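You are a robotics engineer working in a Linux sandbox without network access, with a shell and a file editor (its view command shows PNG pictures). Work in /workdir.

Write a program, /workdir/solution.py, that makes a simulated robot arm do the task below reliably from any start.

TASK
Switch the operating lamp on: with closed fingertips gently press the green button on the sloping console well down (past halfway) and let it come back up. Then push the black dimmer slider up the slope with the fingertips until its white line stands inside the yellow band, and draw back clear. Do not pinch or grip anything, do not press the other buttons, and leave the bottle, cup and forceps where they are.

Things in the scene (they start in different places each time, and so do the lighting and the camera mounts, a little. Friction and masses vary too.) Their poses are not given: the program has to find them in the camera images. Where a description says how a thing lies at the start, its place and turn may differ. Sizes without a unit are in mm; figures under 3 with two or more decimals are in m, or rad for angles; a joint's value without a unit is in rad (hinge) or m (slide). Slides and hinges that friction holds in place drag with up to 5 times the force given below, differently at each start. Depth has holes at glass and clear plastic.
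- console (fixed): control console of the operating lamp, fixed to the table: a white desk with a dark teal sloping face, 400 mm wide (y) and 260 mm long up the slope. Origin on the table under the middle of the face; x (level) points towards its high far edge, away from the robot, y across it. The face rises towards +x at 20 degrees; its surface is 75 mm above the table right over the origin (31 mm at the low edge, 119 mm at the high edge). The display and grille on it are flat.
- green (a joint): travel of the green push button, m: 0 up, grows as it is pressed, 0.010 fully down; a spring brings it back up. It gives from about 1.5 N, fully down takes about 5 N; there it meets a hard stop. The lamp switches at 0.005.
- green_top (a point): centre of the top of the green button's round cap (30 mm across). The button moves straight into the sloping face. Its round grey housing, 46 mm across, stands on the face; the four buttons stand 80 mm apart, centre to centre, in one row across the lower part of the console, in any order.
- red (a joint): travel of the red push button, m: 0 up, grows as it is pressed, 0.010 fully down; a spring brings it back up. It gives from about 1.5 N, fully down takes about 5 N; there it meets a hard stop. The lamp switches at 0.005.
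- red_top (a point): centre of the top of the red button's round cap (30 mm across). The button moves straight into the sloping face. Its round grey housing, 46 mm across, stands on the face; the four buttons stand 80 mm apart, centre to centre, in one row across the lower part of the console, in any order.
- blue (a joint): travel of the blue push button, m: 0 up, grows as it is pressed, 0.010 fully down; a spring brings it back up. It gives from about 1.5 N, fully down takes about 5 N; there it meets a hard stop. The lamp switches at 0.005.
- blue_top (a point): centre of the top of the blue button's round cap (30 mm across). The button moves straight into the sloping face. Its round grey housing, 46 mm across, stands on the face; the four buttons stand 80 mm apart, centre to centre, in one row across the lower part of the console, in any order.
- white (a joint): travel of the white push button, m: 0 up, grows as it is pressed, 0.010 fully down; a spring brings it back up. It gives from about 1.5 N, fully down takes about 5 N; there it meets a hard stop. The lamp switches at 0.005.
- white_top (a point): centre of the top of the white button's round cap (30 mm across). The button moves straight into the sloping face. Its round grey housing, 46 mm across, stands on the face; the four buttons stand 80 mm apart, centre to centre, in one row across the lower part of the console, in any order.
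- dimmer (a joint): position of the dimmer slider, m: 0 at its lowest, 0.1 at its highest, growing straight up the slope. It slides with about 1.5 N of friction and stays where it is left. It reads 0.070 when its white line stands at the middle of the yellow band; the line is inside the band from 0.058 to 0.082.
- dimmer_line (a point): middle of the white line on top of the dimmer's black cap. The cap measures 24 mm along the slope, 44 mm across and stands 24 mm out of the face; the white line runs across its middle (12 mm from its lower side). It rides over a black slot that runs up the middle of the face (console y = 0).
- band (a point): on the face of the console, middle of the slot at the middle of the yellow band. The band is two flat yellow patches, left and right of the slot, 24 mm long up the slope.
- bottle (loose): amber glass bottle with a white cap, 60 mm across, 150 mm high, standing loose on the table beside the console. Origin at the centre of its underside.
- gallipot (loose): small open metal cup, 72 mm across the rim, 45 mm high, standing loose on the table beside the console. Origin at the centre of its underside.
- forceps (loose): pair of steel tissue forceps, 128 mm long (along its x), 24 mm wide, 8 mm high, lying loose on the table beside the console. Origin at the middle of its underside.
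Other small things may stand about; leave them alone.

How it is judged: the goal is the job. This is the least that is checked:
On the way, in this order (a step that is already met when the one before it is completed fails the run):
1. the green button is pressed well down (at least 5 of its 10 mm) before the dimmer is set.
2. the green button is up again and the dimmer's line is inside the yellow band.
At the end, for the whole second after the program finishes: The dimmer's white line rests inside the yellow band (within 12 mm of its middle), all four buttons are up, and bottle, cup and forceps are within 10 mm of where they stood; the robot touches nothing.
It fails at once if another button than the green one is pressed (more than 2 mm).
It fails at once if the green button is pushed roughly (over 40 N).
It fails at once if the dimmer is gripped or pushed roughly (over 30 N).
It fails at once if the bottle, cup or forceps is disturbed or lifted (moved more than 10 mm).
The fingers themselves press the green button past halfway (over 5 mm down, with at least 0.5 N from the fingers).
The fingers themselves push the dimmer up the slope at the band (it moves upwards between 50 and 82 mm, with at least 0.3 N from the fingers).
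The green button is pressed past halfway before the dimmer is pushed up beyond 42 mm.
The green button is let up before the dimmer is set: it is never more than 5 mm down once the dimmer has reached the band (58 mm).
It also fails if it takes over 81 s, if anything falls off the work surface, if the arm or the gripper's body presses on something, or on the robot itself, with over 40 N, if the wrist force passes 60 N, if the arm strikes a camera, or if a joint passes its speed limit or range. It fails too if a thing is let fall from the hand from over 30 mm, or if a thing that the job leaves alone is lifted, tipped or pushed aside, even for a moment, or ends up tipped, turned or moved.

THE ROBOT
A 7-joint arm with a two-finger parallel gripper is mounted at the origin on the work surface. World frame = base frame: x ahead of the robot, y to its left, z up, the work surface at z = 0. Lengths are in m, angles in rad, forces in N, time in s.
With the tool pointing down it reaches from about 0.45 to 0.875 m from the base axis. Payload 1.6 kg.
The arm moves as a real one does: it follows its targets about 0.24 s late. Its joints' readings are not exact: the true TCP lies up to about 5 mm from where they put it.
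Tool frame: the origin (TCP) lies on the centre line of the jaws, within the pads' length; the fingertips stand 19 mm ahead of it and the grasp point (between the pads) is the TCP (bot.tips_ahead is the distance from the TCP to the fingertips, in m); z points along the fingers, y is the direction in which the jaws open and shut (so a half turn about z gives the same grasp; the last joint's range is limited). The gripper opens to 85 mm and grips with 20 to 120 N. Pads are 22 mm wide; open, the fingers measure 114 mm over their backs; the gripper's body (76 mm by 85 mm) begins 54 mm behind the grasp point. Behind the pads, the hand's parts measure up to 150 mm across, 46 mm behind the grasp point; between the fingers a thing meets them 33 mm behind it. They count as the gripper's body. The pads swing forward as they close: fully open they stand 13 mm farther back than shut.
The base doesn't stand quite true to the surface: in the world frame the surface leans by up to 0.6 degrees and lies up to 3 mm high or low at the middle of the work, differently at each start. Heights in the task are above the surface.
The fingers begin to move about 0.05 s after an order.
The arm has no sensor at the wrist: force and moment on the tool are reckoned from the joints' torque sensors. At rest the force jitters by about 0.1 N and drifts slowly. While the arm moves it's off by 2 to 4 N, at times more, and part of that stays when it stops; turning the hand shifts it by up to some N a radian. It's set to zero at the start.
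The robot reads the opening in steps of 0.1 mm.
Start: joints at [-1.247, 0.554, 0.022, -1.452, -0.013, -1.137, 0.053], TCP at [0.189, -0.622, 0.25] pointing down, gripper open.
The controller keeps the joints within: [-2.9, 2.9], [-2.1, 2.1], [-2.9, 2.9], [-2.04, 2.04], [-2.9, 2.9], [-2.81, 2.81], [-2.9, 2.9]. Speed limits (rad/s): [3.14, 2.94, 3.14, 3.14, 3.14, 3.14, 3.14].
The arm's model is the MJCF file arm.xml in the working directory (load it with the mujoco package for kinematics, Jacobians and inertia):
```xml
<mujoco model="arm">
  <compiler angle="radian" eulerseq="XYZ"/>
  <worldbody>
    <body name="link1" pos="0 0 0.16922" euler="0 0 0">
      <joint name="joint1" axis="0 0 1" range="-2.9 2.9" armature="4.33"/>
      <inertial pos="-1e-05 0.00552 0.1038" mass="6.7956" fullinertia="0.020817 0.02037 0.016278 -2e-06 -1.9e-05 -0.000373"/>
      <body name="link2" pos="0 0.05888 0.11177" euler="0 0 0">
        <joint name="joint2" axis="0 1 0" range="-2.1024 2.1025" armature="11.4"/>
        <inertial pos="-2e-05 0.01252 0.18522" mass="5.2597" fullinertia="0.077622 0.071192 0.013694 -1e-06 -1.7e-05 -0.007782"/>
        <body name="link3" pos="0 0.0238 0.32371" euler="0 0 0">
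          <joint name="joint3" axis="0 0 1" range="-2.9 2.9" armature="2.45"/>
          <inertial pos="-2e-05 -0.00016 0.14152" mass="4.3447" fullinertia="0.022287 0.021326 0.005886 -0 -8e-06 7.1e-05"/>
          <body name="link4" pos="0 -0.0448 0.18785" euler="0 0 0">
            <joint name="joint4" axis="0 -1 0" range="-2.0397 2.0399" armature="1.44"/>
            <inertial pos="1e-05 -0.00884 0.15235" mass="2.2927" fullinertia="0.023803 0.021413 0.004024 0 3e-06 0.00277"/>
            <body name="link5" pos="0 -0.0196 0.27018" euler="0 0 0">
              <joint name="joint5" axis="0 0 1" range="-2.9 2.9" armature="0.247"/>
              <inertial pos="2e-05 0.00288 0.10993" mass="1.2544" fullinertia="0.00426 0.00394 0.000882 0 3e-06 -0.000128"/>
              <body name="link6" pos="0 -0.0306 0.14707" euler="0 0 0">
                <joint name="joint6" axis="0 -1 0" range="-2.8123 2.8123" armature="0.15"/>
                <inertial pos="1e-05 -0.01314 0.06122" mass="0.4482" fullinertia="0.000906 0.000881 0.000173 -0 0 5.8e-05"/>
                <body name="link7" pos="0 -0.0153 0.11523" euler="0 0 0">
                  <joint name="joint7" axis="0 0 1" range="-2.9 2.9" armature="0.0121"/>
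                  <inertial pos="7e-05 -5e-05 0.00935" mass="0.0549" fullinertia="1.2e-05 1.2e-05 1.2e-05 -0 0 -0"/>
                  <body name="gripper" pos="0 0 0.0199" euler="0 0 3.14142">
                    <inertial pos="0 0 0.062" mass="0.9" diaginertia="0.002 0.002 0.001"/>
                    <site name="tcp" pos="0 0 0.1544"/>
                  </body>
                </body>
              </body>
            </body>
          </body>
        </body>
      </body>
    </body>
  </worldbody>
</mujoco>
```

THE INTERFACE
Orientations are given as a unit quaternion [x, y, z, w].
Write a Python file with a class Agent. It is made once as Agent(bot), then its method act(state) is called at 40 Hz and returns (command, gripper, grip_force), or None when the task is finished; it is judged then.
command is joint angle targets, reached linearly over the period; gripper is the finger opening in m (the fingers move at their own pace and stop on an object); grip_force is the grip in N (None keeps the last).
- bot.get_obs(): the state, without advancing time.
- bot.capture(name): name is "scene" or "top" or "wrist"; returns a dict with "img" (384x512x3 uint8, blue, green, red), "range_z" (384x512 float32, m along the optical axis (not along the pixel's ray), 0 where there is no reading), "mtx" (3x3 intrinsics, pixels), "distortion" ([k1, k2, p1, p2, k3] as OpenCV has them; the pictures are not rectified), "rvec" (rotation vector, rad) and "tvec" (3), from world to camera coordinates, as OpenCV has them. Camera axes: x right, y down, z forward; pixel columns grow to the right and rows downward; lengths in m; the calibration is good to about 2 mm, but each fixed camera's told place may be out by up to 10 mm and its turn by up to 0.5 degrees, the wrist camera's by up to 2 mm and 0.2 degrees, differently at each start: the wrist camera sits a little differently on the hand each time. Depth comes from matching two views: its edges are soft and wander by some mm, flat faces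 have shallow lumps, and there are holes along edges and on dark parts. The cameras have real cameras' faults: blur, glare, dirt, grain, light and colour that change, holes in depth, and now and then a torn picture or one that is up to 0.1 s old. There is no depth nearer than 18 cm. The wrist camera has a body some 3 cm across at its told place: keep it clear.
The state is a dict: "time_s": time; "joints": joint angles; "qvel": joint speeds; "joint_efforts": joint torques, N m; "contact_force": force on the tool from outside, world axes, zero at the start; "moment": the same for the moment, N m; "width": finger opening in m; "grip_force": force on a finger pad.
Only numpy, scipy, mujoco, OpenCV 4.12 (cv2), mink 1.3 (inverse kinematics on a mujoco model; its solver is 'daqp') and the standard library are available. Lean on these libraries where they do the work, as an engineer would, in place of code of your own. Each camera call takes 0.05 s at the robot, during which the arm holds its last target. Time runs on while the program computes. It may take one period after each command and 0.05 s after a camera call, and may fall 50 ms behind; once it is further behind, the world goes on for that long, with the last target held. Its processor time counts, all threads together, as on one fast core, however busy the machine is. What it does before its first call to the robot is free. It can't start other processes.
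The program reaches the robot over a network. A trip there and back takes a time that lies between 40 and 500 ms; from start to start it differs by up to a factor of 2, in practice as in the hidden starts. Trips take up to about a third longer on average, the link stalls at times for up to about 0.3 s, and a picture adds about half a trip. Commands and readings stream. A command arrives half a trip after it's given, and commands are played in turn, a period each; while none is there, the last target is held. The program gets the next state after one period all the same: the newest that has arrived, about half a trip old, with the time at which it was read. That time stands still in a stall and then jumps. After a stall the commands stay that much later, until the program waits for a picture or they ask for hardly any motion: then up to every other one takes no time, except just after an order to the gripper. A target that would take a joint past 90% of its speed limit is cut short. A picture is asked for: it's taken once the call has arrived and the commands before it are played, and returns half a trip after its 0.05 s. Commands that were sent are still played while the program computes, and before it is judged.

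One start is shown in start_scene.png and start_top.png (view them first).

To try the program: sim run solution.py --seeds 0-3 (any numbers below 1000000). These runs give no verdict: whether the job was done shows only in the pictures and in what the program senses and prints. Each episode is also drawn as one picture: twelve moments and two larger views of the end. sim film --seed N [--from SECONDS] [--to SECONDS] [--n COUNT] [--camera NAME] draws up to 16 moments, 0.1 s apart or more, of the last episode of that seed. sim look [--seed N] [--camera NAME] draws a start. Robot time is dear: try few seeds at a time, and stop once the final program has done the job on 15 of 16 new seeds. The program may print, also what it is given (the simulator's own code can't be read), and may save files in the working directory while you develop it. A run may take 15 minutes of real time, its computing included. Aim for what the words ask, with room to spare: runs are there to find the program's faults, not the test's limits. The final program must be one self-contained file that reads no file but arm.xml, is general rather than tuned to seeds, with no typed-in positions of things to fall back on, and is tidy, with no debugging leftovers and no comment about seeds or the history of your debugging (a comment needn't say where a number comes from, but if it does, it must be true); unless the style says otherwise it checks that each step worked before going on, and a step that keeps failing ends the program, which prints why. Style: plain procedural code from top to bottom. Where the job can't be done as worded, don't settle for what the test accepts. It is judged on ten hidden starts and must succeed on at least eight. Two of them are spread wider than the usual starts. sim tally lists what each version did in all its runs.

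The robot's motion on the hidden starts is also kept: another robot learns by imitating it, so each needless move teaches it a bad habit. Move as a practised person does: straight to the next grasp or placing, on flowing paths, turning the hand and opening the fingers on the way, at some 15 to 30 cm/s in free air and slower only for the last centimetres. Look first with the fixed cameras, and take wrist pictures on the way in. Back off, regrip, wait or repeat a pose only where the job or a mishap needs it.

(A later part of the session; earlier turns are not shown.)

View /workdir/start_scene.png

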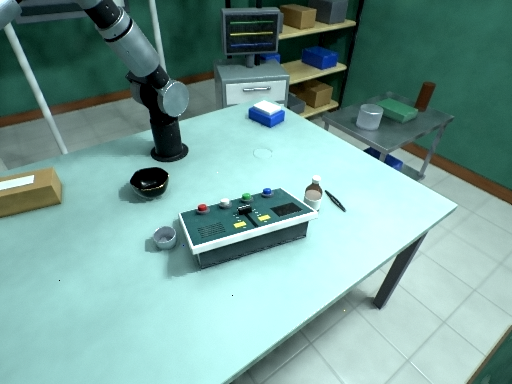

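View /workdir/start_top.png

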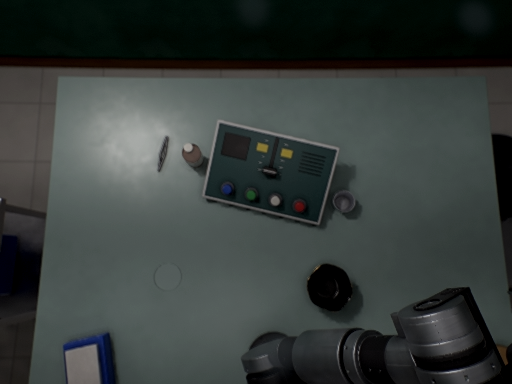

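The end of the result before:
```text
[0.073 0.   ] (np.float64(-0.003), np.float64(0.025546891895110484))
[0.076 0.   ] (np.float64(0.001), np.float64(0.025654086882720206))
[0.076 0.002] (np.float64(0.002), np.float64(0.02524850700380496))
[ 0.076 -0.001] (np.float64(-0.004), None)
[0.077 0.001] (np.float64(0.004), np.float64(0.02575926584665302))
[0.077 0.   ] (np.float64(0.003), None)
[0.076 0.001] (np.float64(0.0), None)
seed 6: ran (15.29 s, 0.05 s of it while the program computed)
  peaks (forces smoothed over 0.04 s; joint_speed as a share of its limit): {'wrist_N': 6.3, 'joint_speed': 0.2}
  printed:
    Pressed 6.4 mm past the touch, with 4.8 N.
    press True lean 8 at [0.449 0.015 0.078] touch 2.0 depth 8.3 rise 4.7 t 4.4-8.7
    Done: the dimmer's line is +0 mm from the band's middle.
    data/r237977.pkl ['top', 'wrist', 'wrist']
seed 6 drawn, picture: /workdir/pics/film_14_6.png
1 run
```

```bash
cd /workdir; sim run solution.py --seeds 100-107
```

```text
seed 100: ran (15.1 s, 0.07 s of it while the program computed)
  peaks (forces smoothed over 0.04 s; joint_speed as a share of its limit): {'wrist_N': 7.14, 'joint_speed': 0.15}
  printed:
    Pressed 6.3 mm past the touch, with 2.7 N.
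    Done: the dimmer's line is -2 mm from the band's middle.
seed 101: ran (15.81 s, 0.06 s of it while the program computed)
  peaks (forces smoothed over 0.04 s; joint_speed as a share of its limit): {'wrist_N': 10.07, 'joint_speed': 0.15}
  printed:
    Pressed 6.3 mm past the touch, with 3.6 N.
    Done: the dimmer's line is -4 mm from the band's middle.
seed 102: ran (16.34 s, 0.07 s of it while the program computed)
  peaks (forces smoothed over 0.04 s; joint_speed as a share of its limit): {'wrist_N': 5.55, 'joint_speed': 0.14}
  printed:
    Pressed 6.3 mm past the touch, with 4.2 N.
    Done: the dimmer's line is +2 mm from the band's middle.
seed 103: ran (15.93 s, 0.07 s of it while the program computed)
  peaks (forces smoothed over 0.04 s; joint_speed as a share of its limit): {'wrist_N': 7.23, 'joint_speed': 0.16}
  printed:
    Pressed 6.4 mm past the touch, with 2.7 N.
    Done: the dimmer's line is -1 mm from the band's middle.
seed 104: ran (16.02 s)
  peaks (forces smoothed over 0.04 s; joint_speed as a share of its limit): {'wrist_N': 4.19, 'joint_speed': 0.15}
  printed:
    Pressed 6.3 mm past the touch, with 2.4 N.
    Done: the dimmer's line is +3 mm from the band's middle.
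seed 105: ran (15.46 s, 0.07 s of it while the program computed)
  peaks (forces smoothed over 0.04 s; joint_speed as a share of its limit): {'wrist_N': 8.3, 'joint_speed': 0.15}
  printed:
    Pressed 6.3 mm past the touch, with 4.7 N.
    Done: the dimmer's line is +0 mm from the band's middle.
seed 106: ran (18.26 s, 0.07 s of it while the program computed)
  peaks (forces smoothed over 0.04 s; joint_speed as a share of its limit): {'wrist_N': 5.5, 'joint_speed': 0.15}
  printed:
    Pressed 6.3 mm past the touch, with 4.1 N.
    Done: the dimmer's line is +2 mm from the band's middle.
seed 107: ran (14.58 s, 0.07 s of it while the program computed)
  peaks (forces smoothed over 0.04 s; joint_speed as a share of its limit): {'wrist_N': 4.61, 'joint_speed': 0.15}
  printed:
    Pressed 6.3 mm past the touch, with 3.8 N.
    Done: the dimmer's line is +3 mm from the band's middle.
seed 100 drawn, picture: /workdir/pics/film_22_100.png
seed 101 drawn, picture: /workdir/pics/film_22_101.png
seed 102 drawn, picture: /workdir/pics/film_22_102.png
seed 103 drawn, picture: /workdir/pics/film_22_103.png
seed 104 drawn, picture: /workdir/pics/film_22_104.png
seed 105 drawn, picture: /workdir/pics/film_22_105.png
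seed 106 drawn, picture: /workdir/pics/film_22_106.png
seed 107 drawn, picture: /workdir/pics/film_22_107.png
8 run
```

```bash
cd /workdir; sim run solution.py --seeds 108-115 | grep -v drawn; python3 -c "
import cv2,glob,numpy as np
for n,r in (('a',range(100,108)),('b',range(108,116))):
    I=[cv2.resize(cv2.imread(glob.glob(f'pics/film_*_{s}.png')[0])[675:],(900,338)) for s in r]
    cv2.imwrite(f'/tmp/{n}.png',np.hstack([np.vstack(I[:4]),np.vstack(I[4:])]))"; sim film --seed 113 --from 6.5 --to 13 --n 16 --camera wrist
```

View /tmp/a.png

View /tmp/b.png

```text
seed 108: ran (15.37 s, 0.07 s of it while the program computed)
  peaks (forces smoothed over 0.04 s; joint_speed as a share of its limit): {'wrist_N': 8.7, 'joint_speed': 0.15}
  printed:
    Pressed 6.3 mm past the touch, with 2.6 N.
    Done: the dimmer's line is -2 mm from the band's middle.
seed 109: ran (15.33 s, 0.07 s of it while the program computed)
  peaks (forces smoothed over 0.04 s; joint_speed as a share of its limit): {'wrist_N': 7.61, 'joint_speed': 0.16}
  printed:
    Pressed 6.6 mm past the touch, with 2.2 N.
    Done: the dimmer's line is +2 mm from the band's middle.
seed 110: ran (16.52 s, 0.07 s of it while the program computed)
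  peaks (forces smoothed over 0.04 s; joint_speed as a share of its limit): {'wrist_N': 6.13, 'joint_speed': 0.15}
  printed:
    Pressed 6.4 mm past the touch, with 3.6 N.
    Done: the dimmer's line is +1 mm from the band's middle.
seed 111: ran (16.13 s, 0.06 s of it while the program computed)
  peaks (forces smoothed over 0.04 s; joint_speed as a share of its limit): {'wrist_N': 7.63, 'joint_speed': 0.15}
  printed:
    Pressed 6.5 mm past the touch, with 4.3 N.
    Done: the dimmer's line is -1 mm from the band's middle.
seed 112: ran (16.25 s, 0.05 s of it while the program computed)
  peaks (forces smoothed over 0.04 s; joint_speed as a share of its limit): {'wrist_N': 7.28, 'joint_speed': 0.15}
  printed:
    Pressed 6.3 mm past the touch, with 5.0 N.
    Done: the dimmer's line is -1 mm from the band's middle.
seed 113: ran (15.72 s, 0.05 s of it while the program computed)
  peaks (forces smoothed over 0.04 s; joint_speed as a share of its limit): {'wrist_N': 5.75, 'joint_speed': 0.16}
  printed:
    Pressed 6.4 mm past the touch, with 3.4 N.
    Done: the dimmer's line is -2 mm from the band's middle.
seed 114: ran (15.82 s, 0.06 s of it while the program computed)
  peaks (forces smoothed over 0.04 s; joint_speed as a share of its limit): {'wrist_N': 6.73, 'joint_speed': 0.15}
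  printed:
    Pressed 6.3 mm past the touch, with 2.7 N.
    Done: the dimmer's line is +0 mm from the band's middle.
seed 115: ran (14.22 s, 0.06 s of it while the program computed)
  peaks (forces smoothed over 0.04 s; joint_speed as a share of its limit): {'wrist_N': 8.24, 'joint_speed': 0.15}
  printed:
    Pressed 6.5 mm past the touch, with 2.8 N.
    Done: the dimmer's line is -1 mm from the band's middle.
8 run
picture: /workdir/pics/part_1_113.png
```

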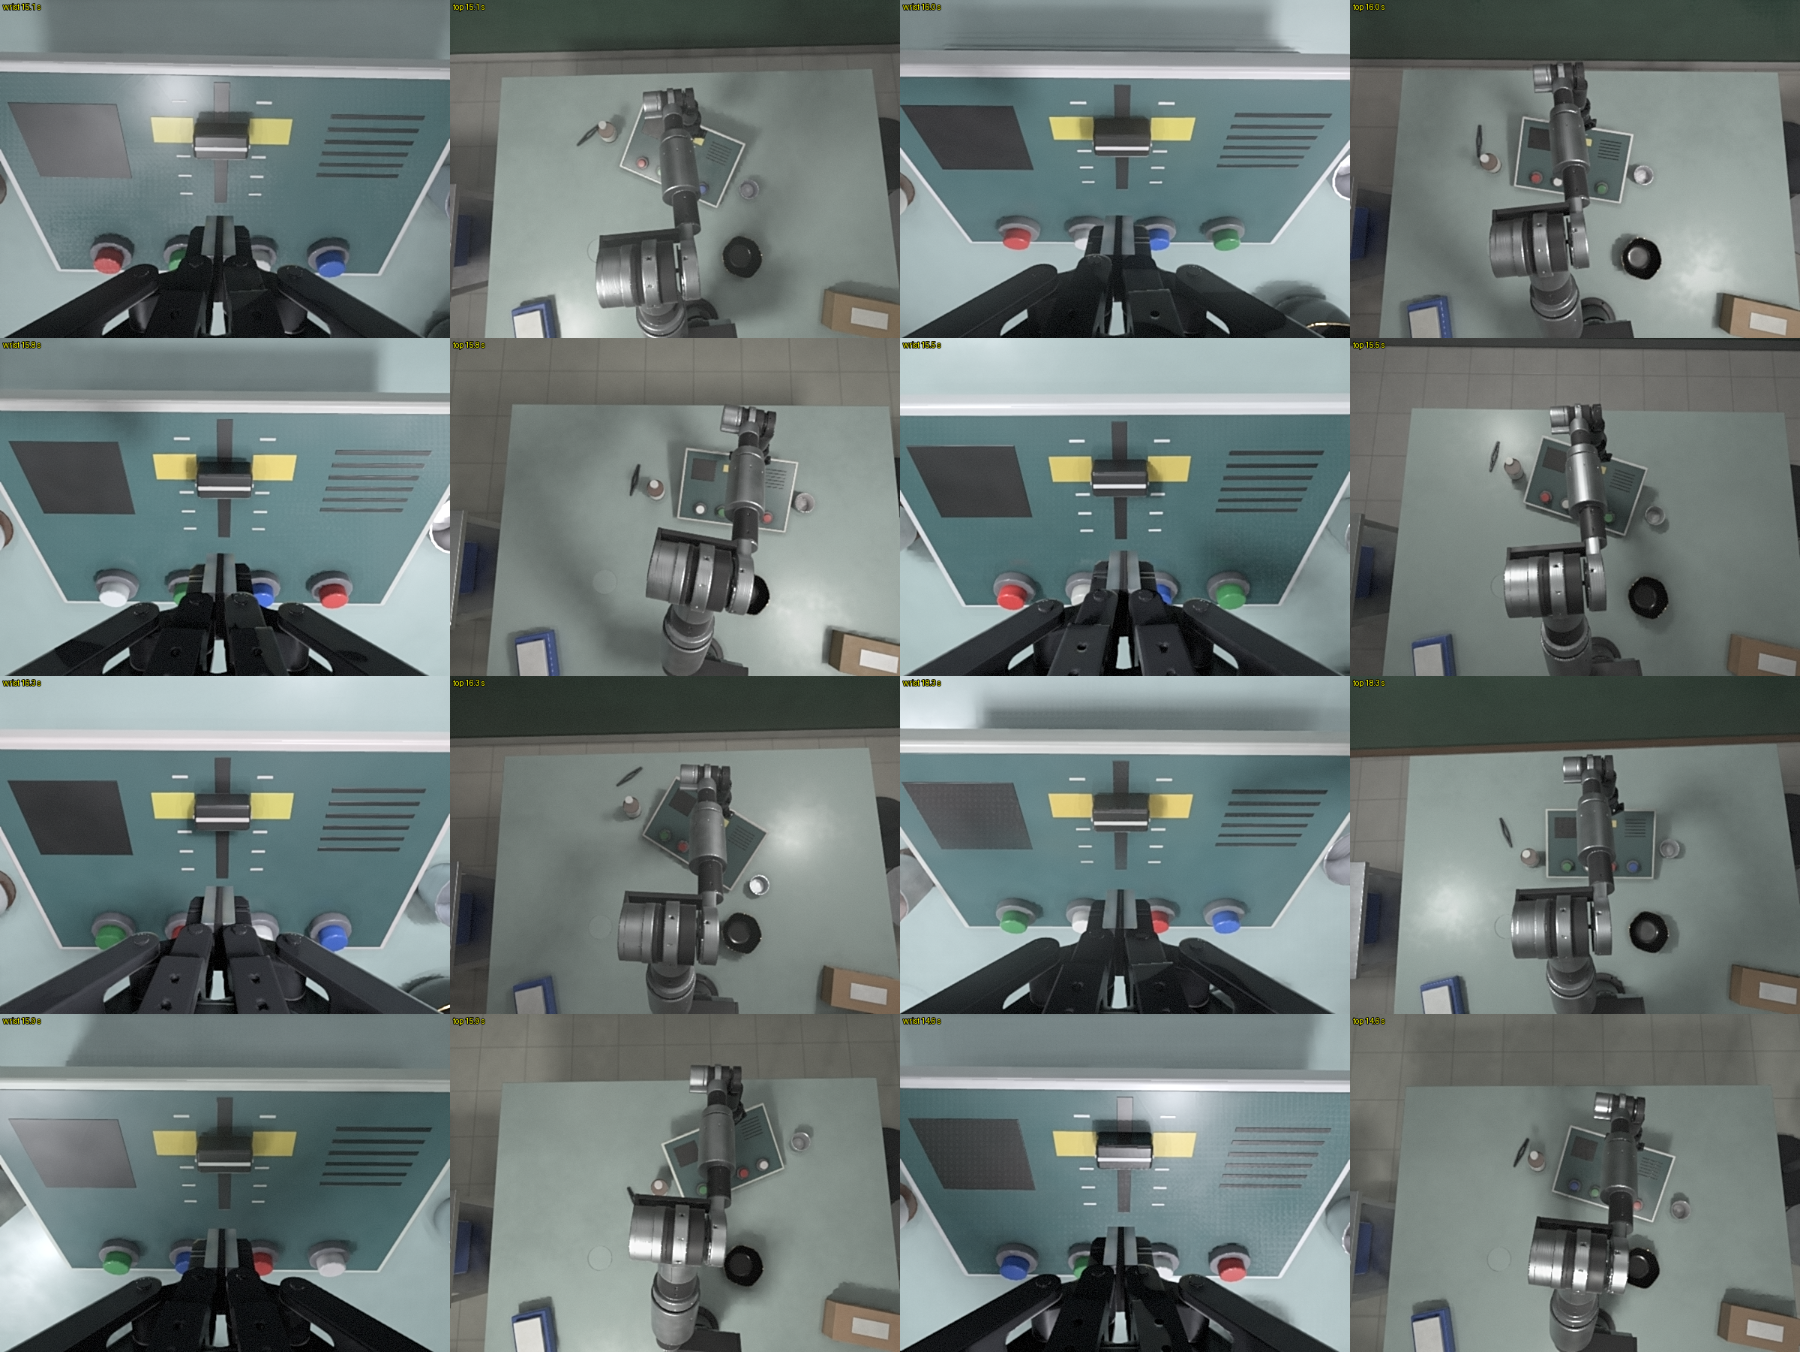

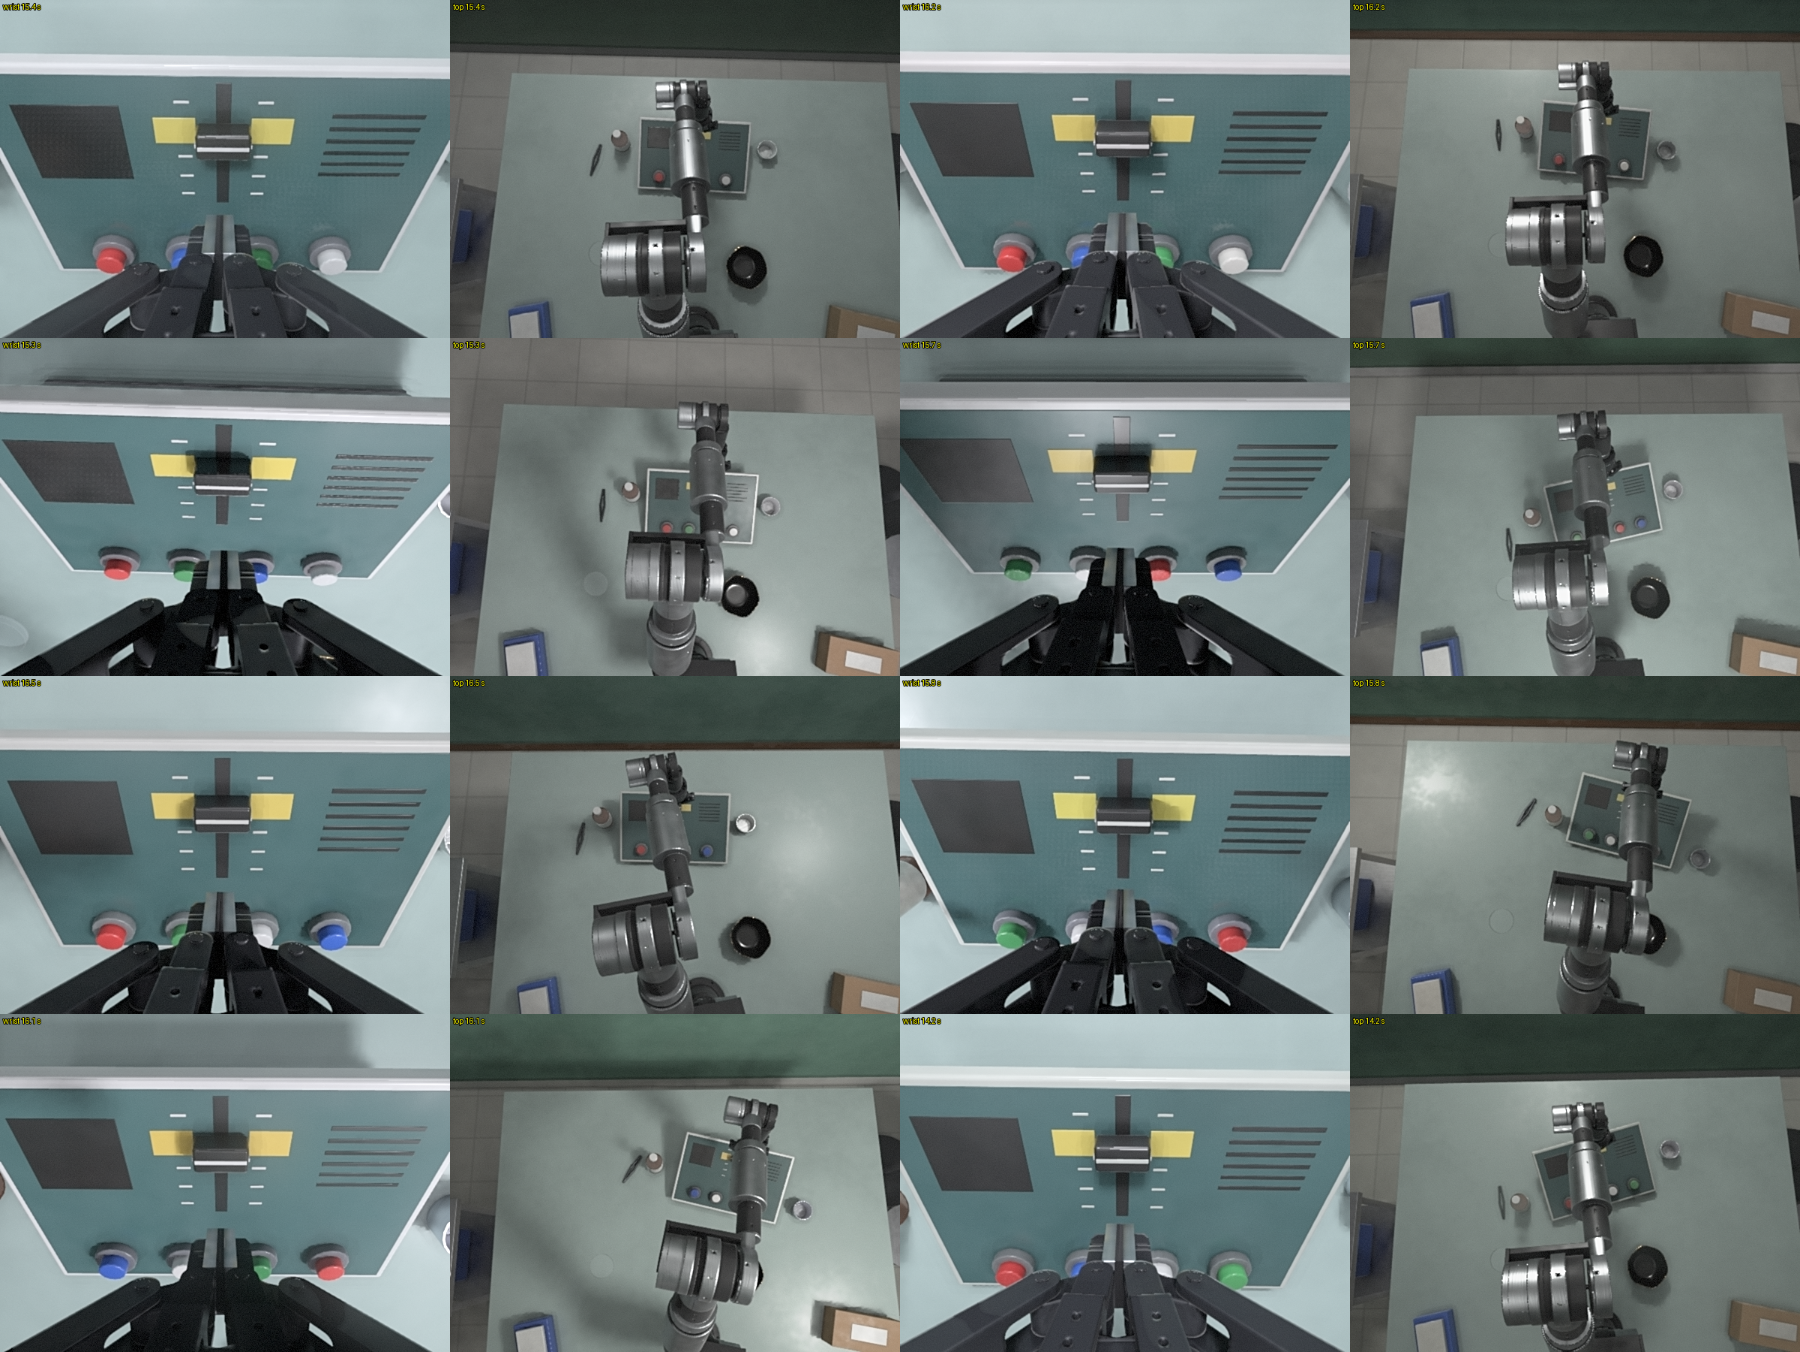

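View /workdir/pics/part_1_113.png

```bash
cd /workdir; sim tally; mkdir -p dev; mv an?.py t?.py grab.py probe*.py log_tail.py logged.py data dev/; sed -n '1,55p;225,500p' solution.py
```

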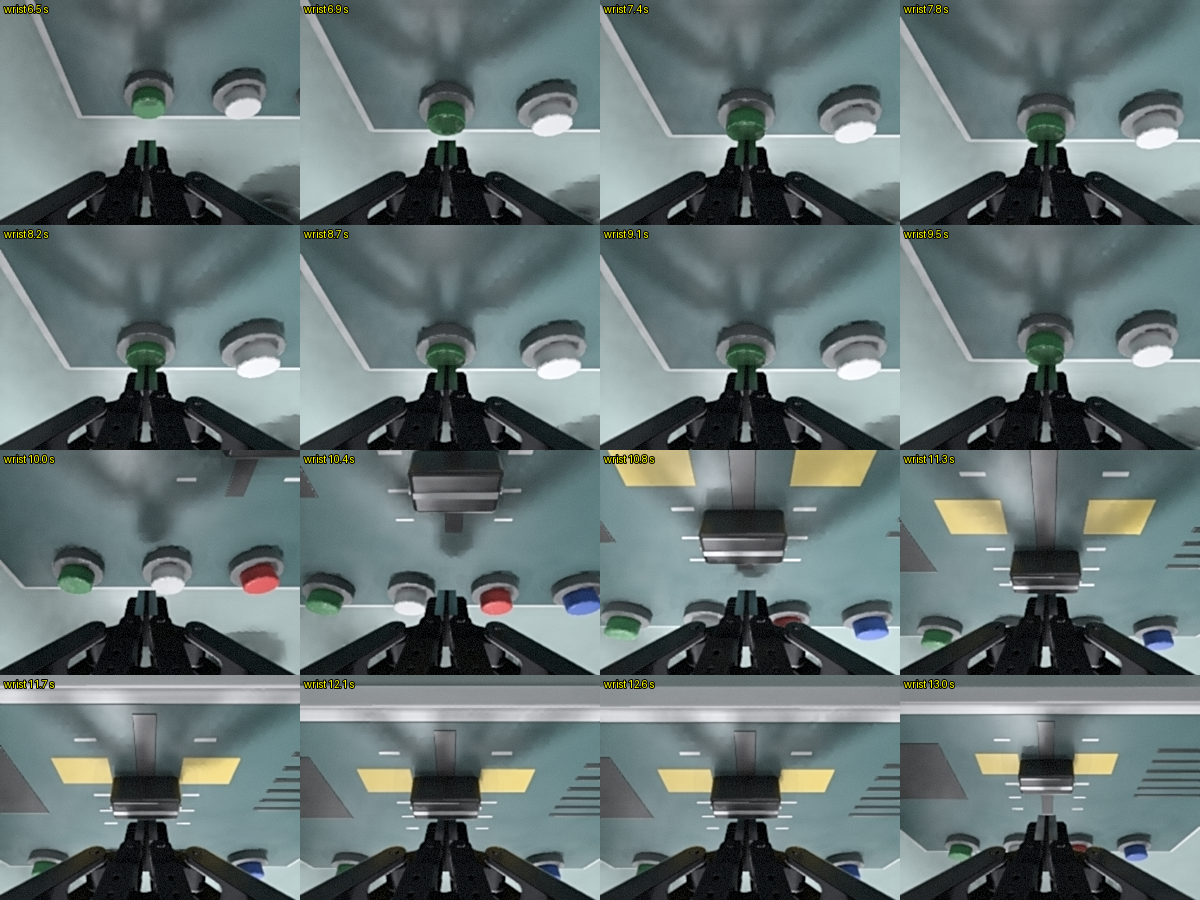

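```text
version 1, grab.py: 6 runs, on seeds 1-6; peak wrist force 0 N, highest fall 0 mm, largest shift of a thing to be left alone 0 mm
version 2, probe.py: 3 runs, on seeds 4-6; peak wrist force 18 N, highest fall 0 mm, largest shift of a thing to be left alone 0 mm
version 3, logged.py: 4 runs, on seeds 10-13; peak wrist force 8 N, highest fall 0 mm, largest shift of a thing to be left alone 0 mm
version 4, logged.py: 1 runs, on seeds 6; peak wrist force 6 N, highest fall 0 mm, largest shift of a thing to be left alone 0 mm
version 5, solution.py as it stands: 16 runs, on seeds 100-115; peak wrist force 10 N, highest fall 0 mm, largest shift of a thing to be left alone 0 mm
"""Press the console's green button, then push its dimmer into the yellow band.

Places on the console are given in the face frame: origin at the middle of the
sloping face, x up the slope, y across it, z out of the face.
"""
from collections import namedtuple
from types import SimpleNamespace

import cv2
import mink
import mujoco
import numpy as np
from scipy import ndimage, stats
from scipy.spatial.transform import Rotation

PERIOD = 0.025
TRIES = 3

# The console (m, rad).
SLOPE = np.radians(20)
FACE_LENGTH, FACE_WIDTH = 0.26, 0.40
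BUTTON_YS = np.array([-0.12, -0.04, 0.04, 0.12])
BUTTON_HEIGHT = 0.0256      # top of a cap over the face
BUTTON_SEEN_AT = 0.019      # height of the middle of a cap's visible top and side
PATCH_Y, PATCH_HALF_WIDTH, BAND_HALF_LENGTH = 0.04, 0.017, 0.012
DIMMER_HEIGHT, DIMMER_HALF_LENGTH = 0.024, 0.012
DIMMER_AT_BAND = 0.070

# The hand and its motion (m, rad, m/s).
PAD_HALF_WIDTH = 0.011
ELBOW_LIMIT, MOST_LEAN, SWIVEL_PER_LEAN = 2.01, 0.28, -4.0
LOOK_DISTANCE = 0.11
TRAVEL_SPEED, NEAR_SPEED, CLOSE_SPEED, PRESS_SPEED = 0.28, 0.18, 0.07, 0.012

# Pressing (m, N); depths count from the cap's top as the wrist camera sees it.
TOUCH_FROM, TOUCH_TO = -0.003, 0.005
FIRST_DEPTH, DEEPEST = 0.006, 0.014
PRESS_TRAVEL = 0.0073       # beyond the felt touch
TOUCH_STEP, SPRING_FORCE, STOP_FORCE = 0.65, 1.5, 7.5

# Pushing (m, N).
PUSH_HEIGHT = 0.012
LINE_TOLERANCE = 0.008
JAM_FORCE = 20.0

Face = namedtuple("Face", "origin axes")
# edge: the fingertips' uphill edge in the tool frame; swivel: the angle of joint 3.
Hand = namedtuple("Hand", "axes edge swivel")


class StepFailed(Exception):
    """A step of the job did not work; the message says why."""


# ---------------------------------------------------------------- geometry
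    height = cap_height(cloud, face, button)
    if height is not None and abs(height - BUTTON_HEIGHT) > 0.004:
        raise StepFailed("the green button does not stand up as it should")
    return face


def read_console(shot, face, button):
    """How far the dimmer's line is above the band's middle, and the button's height."""
    cloud = point_cloud(shot)
    face = refit_face(cloud, face)
    band = find_band(shot, face)
    offsets = grid(-0.09, 0.04)
    image = rectify(shot, face, band[0] + offsets, band[1] + grid(-0.016, 0.016), DIMMER_HEIGHT)
    light = ndimage.uniform_filter1d(np.median(image.min(axis=2), axis=1), 3)
    ridge = light[5:-5] - np.maximum(light[:-10], light[10:])
    if ridge.max() < 15:
        raise StepFailed("the dimmer's white line is not in the picture")
    return offsets[np.argmax(ridge) + 5], cap_height(cloud, face, button)


def look(robot, camera, read, *known):
    """What `read` makes of a picture; a picture it can't use is taken again."""
    for _ in range(TRIES):
        try:
            return read(robot.bot.capture(camera), *known)
        except StepFailed as error:
            fault = error
    raise fault


# ------------------------------------------------------------------ motion

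def tcp_pose(arm, joints):
    arm.update(np.asarray(joints))
    pose = arm.get_transform_frame_to_world("tcp", "site")
    return pose.translation(), pose.rotation().as_matrix()


def edge_position(arm, hand, joints):
    position, axes = tcp_pose(arm, joints)
    return position + axes @ hand.edge


def solve_ik(arm, hand, point, joints, steps):
    """Joints near the given ones that put the fingertips' leading edge at the point."""
    reach = mink.FrameTask("tcp", "site", position_cost=1.0, orientation_cost=0.5)
    reach.set_target(mink.SE3.from_rotation_and_translation(
        mink.SO3.from_matrix(hand.axes), point - hand.axes @ hand.edge))
    keep_swivel = mink.PostureTask(arm.model, cost=[0, 0, 0.3, 0, 0, 0, 0])
    keep_swivel.set_target(np.array([0, 0, hand.swivel, 0, 0, 0, 0]))
    arm.update(np.asarray(joints))
    for _ in range(steps):
        speed = mink.solve_ik(arm, [reach, keep_swivel], 1.0, "daqp", damping=1e-6)
        arm.integrate_inplace(speed * min(1, 0.3 / (np.abs(speed).max() + 1e-9)), 1.0)
    return arm.q


def choose_hand(robot, face, places):
    """The hand points down, square to the console.

    For places too near for the elbow it leans towards the base, and then the elbow swings out.
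    """
    yaw = np.arctan2(face.axes[1, 0], face.axes[0, 0])
    edge = np.array([PAD_HALF_WIDTH, 0, robot.bot.tips_ahead])
    joints = robot.target
    for need in np.arange(0, 0.6, 0.035):
        lean = min(need, MOST_LEAN)
        axes = Rotation.from_euler("ZYX", [yaw, lean, np.pi]).as_matrix()
        hand = Hand(axes, edge, SWIVEL_PER_LEAN * (need - lean))
        for point in to_world(face, places):
            joints = solve_ik(robot.arm, hand, point, joints, 15 if lean == 0 else 5)
            miss = np.linalg.norm(edge_position(robot.arm, hand, joints) - point)
            if abs(joints[3]) > ELBOW_LIMIT or miss > 0.001:
                break
        else:
            return hand
    raise StepFailed("the console is out of reach")


def flowing(points, seconds, blend):
    """Samples, a period apart, through the points, with corners and ends rounded off."""
    times = np.concatenate([[0], np.cumsum(seconds)])
    window = np.hanning(round(blend / PERIOD) + 2)[1:-1]
    clock = np.arange(1 - len(window), times[-1] / PERIOD + len(window)) * PERIOD
    return np.column_stack([
        np.convolve(np.interp(clock, times, values), window / window.sum(), "valid")
        for values in np.transpose(points)])


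def send(robot, joints):
    """One period's command, with the fingers closed."""
    robot.target = joints
    yield joints, 0.0, 20.0


def swing(robot, hand, point):
    """Swing the arm round to a point in free air."""
    goal = solve_ik(robot.arm, hand, point, robot.target, 20)
    way = [tcp_pose(robot.arm, q)[0] for q in np.linspace(robot.target, goal, 10)]
    length = np.linalg.norm(np.diff(way, axis=0), axis=1).sum()
    seconds = max(length / TRAVEL_SPEED, np.abs(goal - robot.target).max())
    for joints in flowing([robot.target, goal], [seconds], 0.6):
        yield from send(robot, joints)


def glide(robot, hand, face, legs):
    """Lead the fingertips' edge through (place on the face, speed) legs without stopping."""
    points = [edge_position(robot.arm, hand, robot.target)]
    points += [to_world(face, place) for place, _ in legs]
    seconds = np.linalg.norm(np.diff(points, axis=0), axis=1) / [speed for _, speed in legs]
    for point in flowing(points, seconds, 0.3):
        yield from send(robot, solve_ik(robot.arm, hand, point, robot.target, 2))


def arrive(robot, speed):
    """Hold the target until the readings show the arm there, its joints slower than speed."""
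    for _ in range(round(3 / PERIOD)):
        there = np.abs(robot.state["joints"] - robot.target).max() < 0.004 + 0.2 * speed
        if there and np.abs(robot.state["qvel"]).max() < speed:
            return
        yield from send(robot, robot.target)
    raise StepFailed("the arm does not reach its target")


def viewpoint(hand, face, place):
    """Where the fingertips stand for a wrist picture of a place, in the face frame."""
    return place - LOOK_DISTANCE * hand.axes[:, 2] @ face.axes


def edge_on_face(robot, hand, face, joints):
    return to_face(face, edge_position(robot.arm, hand, joints))


# --------------------------------------------------------------------- job

def reach_green(robot, face, buttons, band):
    """Bring the hand over the greenest button, or the next if that proves not to be green."""
    below_dimmer = [band[0] - DIMMER_AT_BAND - 0.05, band[1], 0.04]
    for button in buttons[:2]:
        hand = choose_hand(robot, face, [button + [-0.005, 0, 0.03], below_dimmer])
        yield from swing(robot, hand, to_world(face, viewpoint(hand, face, button)))
        yield from arrive(robot, 0.025)
        try:
            return hand, look(robot, "wrist", aim_at_button, face, button), button
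        except StepFailed as error:
            fault = error
    raise fault


def felt_touch(depths, forces):
    """Depth of the jump in force that the button's preloaded spring gives; None if unclear."""
    best, touch = TOUCH_STEP, None
    for i in range(2, len(forces) - 1):
        jump = (forces[i] + forces[i + 1] - forces[i - 1] - forces[i - 2]) / 2
        depth = (depths[i - 1] + depths[i]) / 2
        if jump > best and TOUCH_FROM < depth < TOUCH_TO:
            best, touch = jump, depth
    return touch


def press(robot, hand, face, button):
    """Press the button by feel; True once it is well down."""
    depths, forces = [], []

    def feel():
        """The fingertips' depth, and the rise in force since just above the cap."""
        depth = button[2] - edge_on_face(robot, hand, face, robot.state["joints"])[2]
        if depth > -0.008 and (not depths or depth != depths[-1]):
            depths.append(depth)
            forces.append(robot.state["contact_force"] @ face.axes[:, 2])
        return depth, (forces[-1] - np.median(forces[:12]) if forces else 0.0)

    for command in glide(robot, hand, face, [(button + [0, 0, 0.028], NEAR_SPEED),
                                             (button + [0, 0, 0.010], CLOSE_SPEED),
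                                             (button - [0, 0, FIRST_DEPTH], PRESS_SPEED)]):
        feel()
        yield command

    ordered = FIRST_DEPTH
    for _ in range(round(10 / PERIOD)):
        depth, rise = feel()
        if rise > STOP_FORCE:
            print(f"Met a stop {1000 * depth:.1f} mm below the cap's top, with {rise:.1f} N.")
            return depth > 0.003
        touch = felt_touch(depths, forces)
        # The target never leads the readings by much, which bounds the force at the hard stop.
        if touch is not None and depth < max(TOUCH_TO, touch + PRESS_TRAVEL - 0.001):
            goal = min(touch + PRESS_TRAVEL, depth + 0.002)
        elif touch is not None and rise > SPRING_FORCE:
            print(f"Pressed {1000 * (depth - touch):.1f} mm past the touch, with {rise:.1f} N.")
            return True
        else:
            goal = min(DEEPEST, depth + 0.001)
        ordered += np.clip(goal - ordered, 0, PRESS_SPEED * PERIOD)
        point = to_world(face, button - [0, 0, ordered])
        yield from send(robot, solve_ik(robot.arm, hand, point, robot.target, 2))
    return False


def press_green(robot, hand, face, button):
    """Press the button; after a miss, look again. Returns the face frame last used."""
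    for attempt in range(TRIES):
        if attempt:
            face = look(robot, "wrist", aim_at_button, face, button)
        if (yield from press(robot, hand, face, button)):
            return face
        yield from glide(robot, hand, face, [(button + [0, 0, 0.015], CLOSE_SPEED),
                                             (viewpoint(hand, face, button), NEAR_SPEED)])
        yield from arrive(robot, 0.025)
    raise StepFailed("the green button was not felt to go down")


def push(robot, hand, face, lead_in, line_from, line_to):
    """Come down below the dimmer's cap, push its line to line_to (x, y), and draw back."""
    # The fingers lean uphill of the face's normal, so their side meets the cap's top edge.
    along, _, out = -hand.axes[:, 2] @ face.axes
    behind = DIMMER_HALF_LENGTH + (DIMMER_HEIGHT - PUSH_HEIGHT) * along / out
    start = np.array([line_from - behind - 0.010, line_to[1], PUSH_HEIGHT])
    end = np.array([line_to[0] - behind, line_to[1], PUSH_HEIGHT])
    free_force = None       # a push that meets a jam is broken off
    for command in glide(robot, hand, face, lead_in + [(start + [-0.012, 0, 0.025], NEAR_SPEED),
                                                       (start, 0.1),
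                                                       (end - [0.01, 0, 0], CLOSE_SPEED),
                                                       (end, 0.04)]):
        height = edge_on_face(robot, hand, face, robot.state["joints"])[2]
        if height > BUTTON_HEIGHT + 0.005:
            free_force = robot.state["contact_force"]
        elif free_force is not None:
            if np.linalg.norm(robot.state["contact_force"] - free_force) > JAM_FORCE:
                break
        yield command
    else:
        yield from arrive(robot, 0.06)
    here = edge_on_face(robot, hand, face, robot.target)
    yield from glide(robot, hand, face, [(here + [-0.004, 0, 0.012], CLOSE_SPEED),
                                         (viewpoint(hand, face, end), NEAR_SPEED)])
    yield from arrive(robot, 0.04)


def set_dimmer(robot, hand, face, button, band):
    """Let the button up, push the dimmer to the band and check both from above."""
    lead_in = [(button + [0, 0, 0.018], 0.1)]
    line, aim = band[0] - DIMMER_AT_BAND, band[0]
    for _ in range(TRIES):
        yield from push(robot, hand, face, lead_in, line, [aim, band[1]])
        error, height = look(robot, "wrist", read_console, face, button)
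        if height is not None and height < BUTTON_HEIGHT - 0.004:
            raise StepFailed("the green button has not come back up")
        if error > BAND_HALF_LENGTH:
            raise StepFailed("the dimmer went past the band")
        if error > -LINE_TOLERANCE:
            return error
        lead_in, line, aim = [], band[0] + error, aim + min(-error, LINE_TOLERANCE)
    raise StepFailed("the dimmer stays short of the band")


def do_job(robot):
    try:
        face, buttons, band = look(robot, "top", survey)
        hand, face, button = yield from reach_green(robot, face, buttons, band)
        if robot.state["width"] > 0.005:
            raise StepFailed("the fingers did not close")
        face = yield from press_green(robot, hand, face, button)
        error = yield from set_dimmer(robot, hand, face, button, band)
        print(f"Done: the dimmer's line is {1000 * error:+.0f} mm from the band's middle.")
    except StepFailed as fault:
        print(f"Stopped: {fault}.")


class Agent:
    def __init__(self, bot):
        arm = mink.Configuration(mujoco.MjModel.from_xml_path("arm.xml"))
        self.robot = SimpleNamespace(bot=bot, arm=arm, state=None, target=None)
        self.job = do_job(self.robot)

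    def act(self, state):
```

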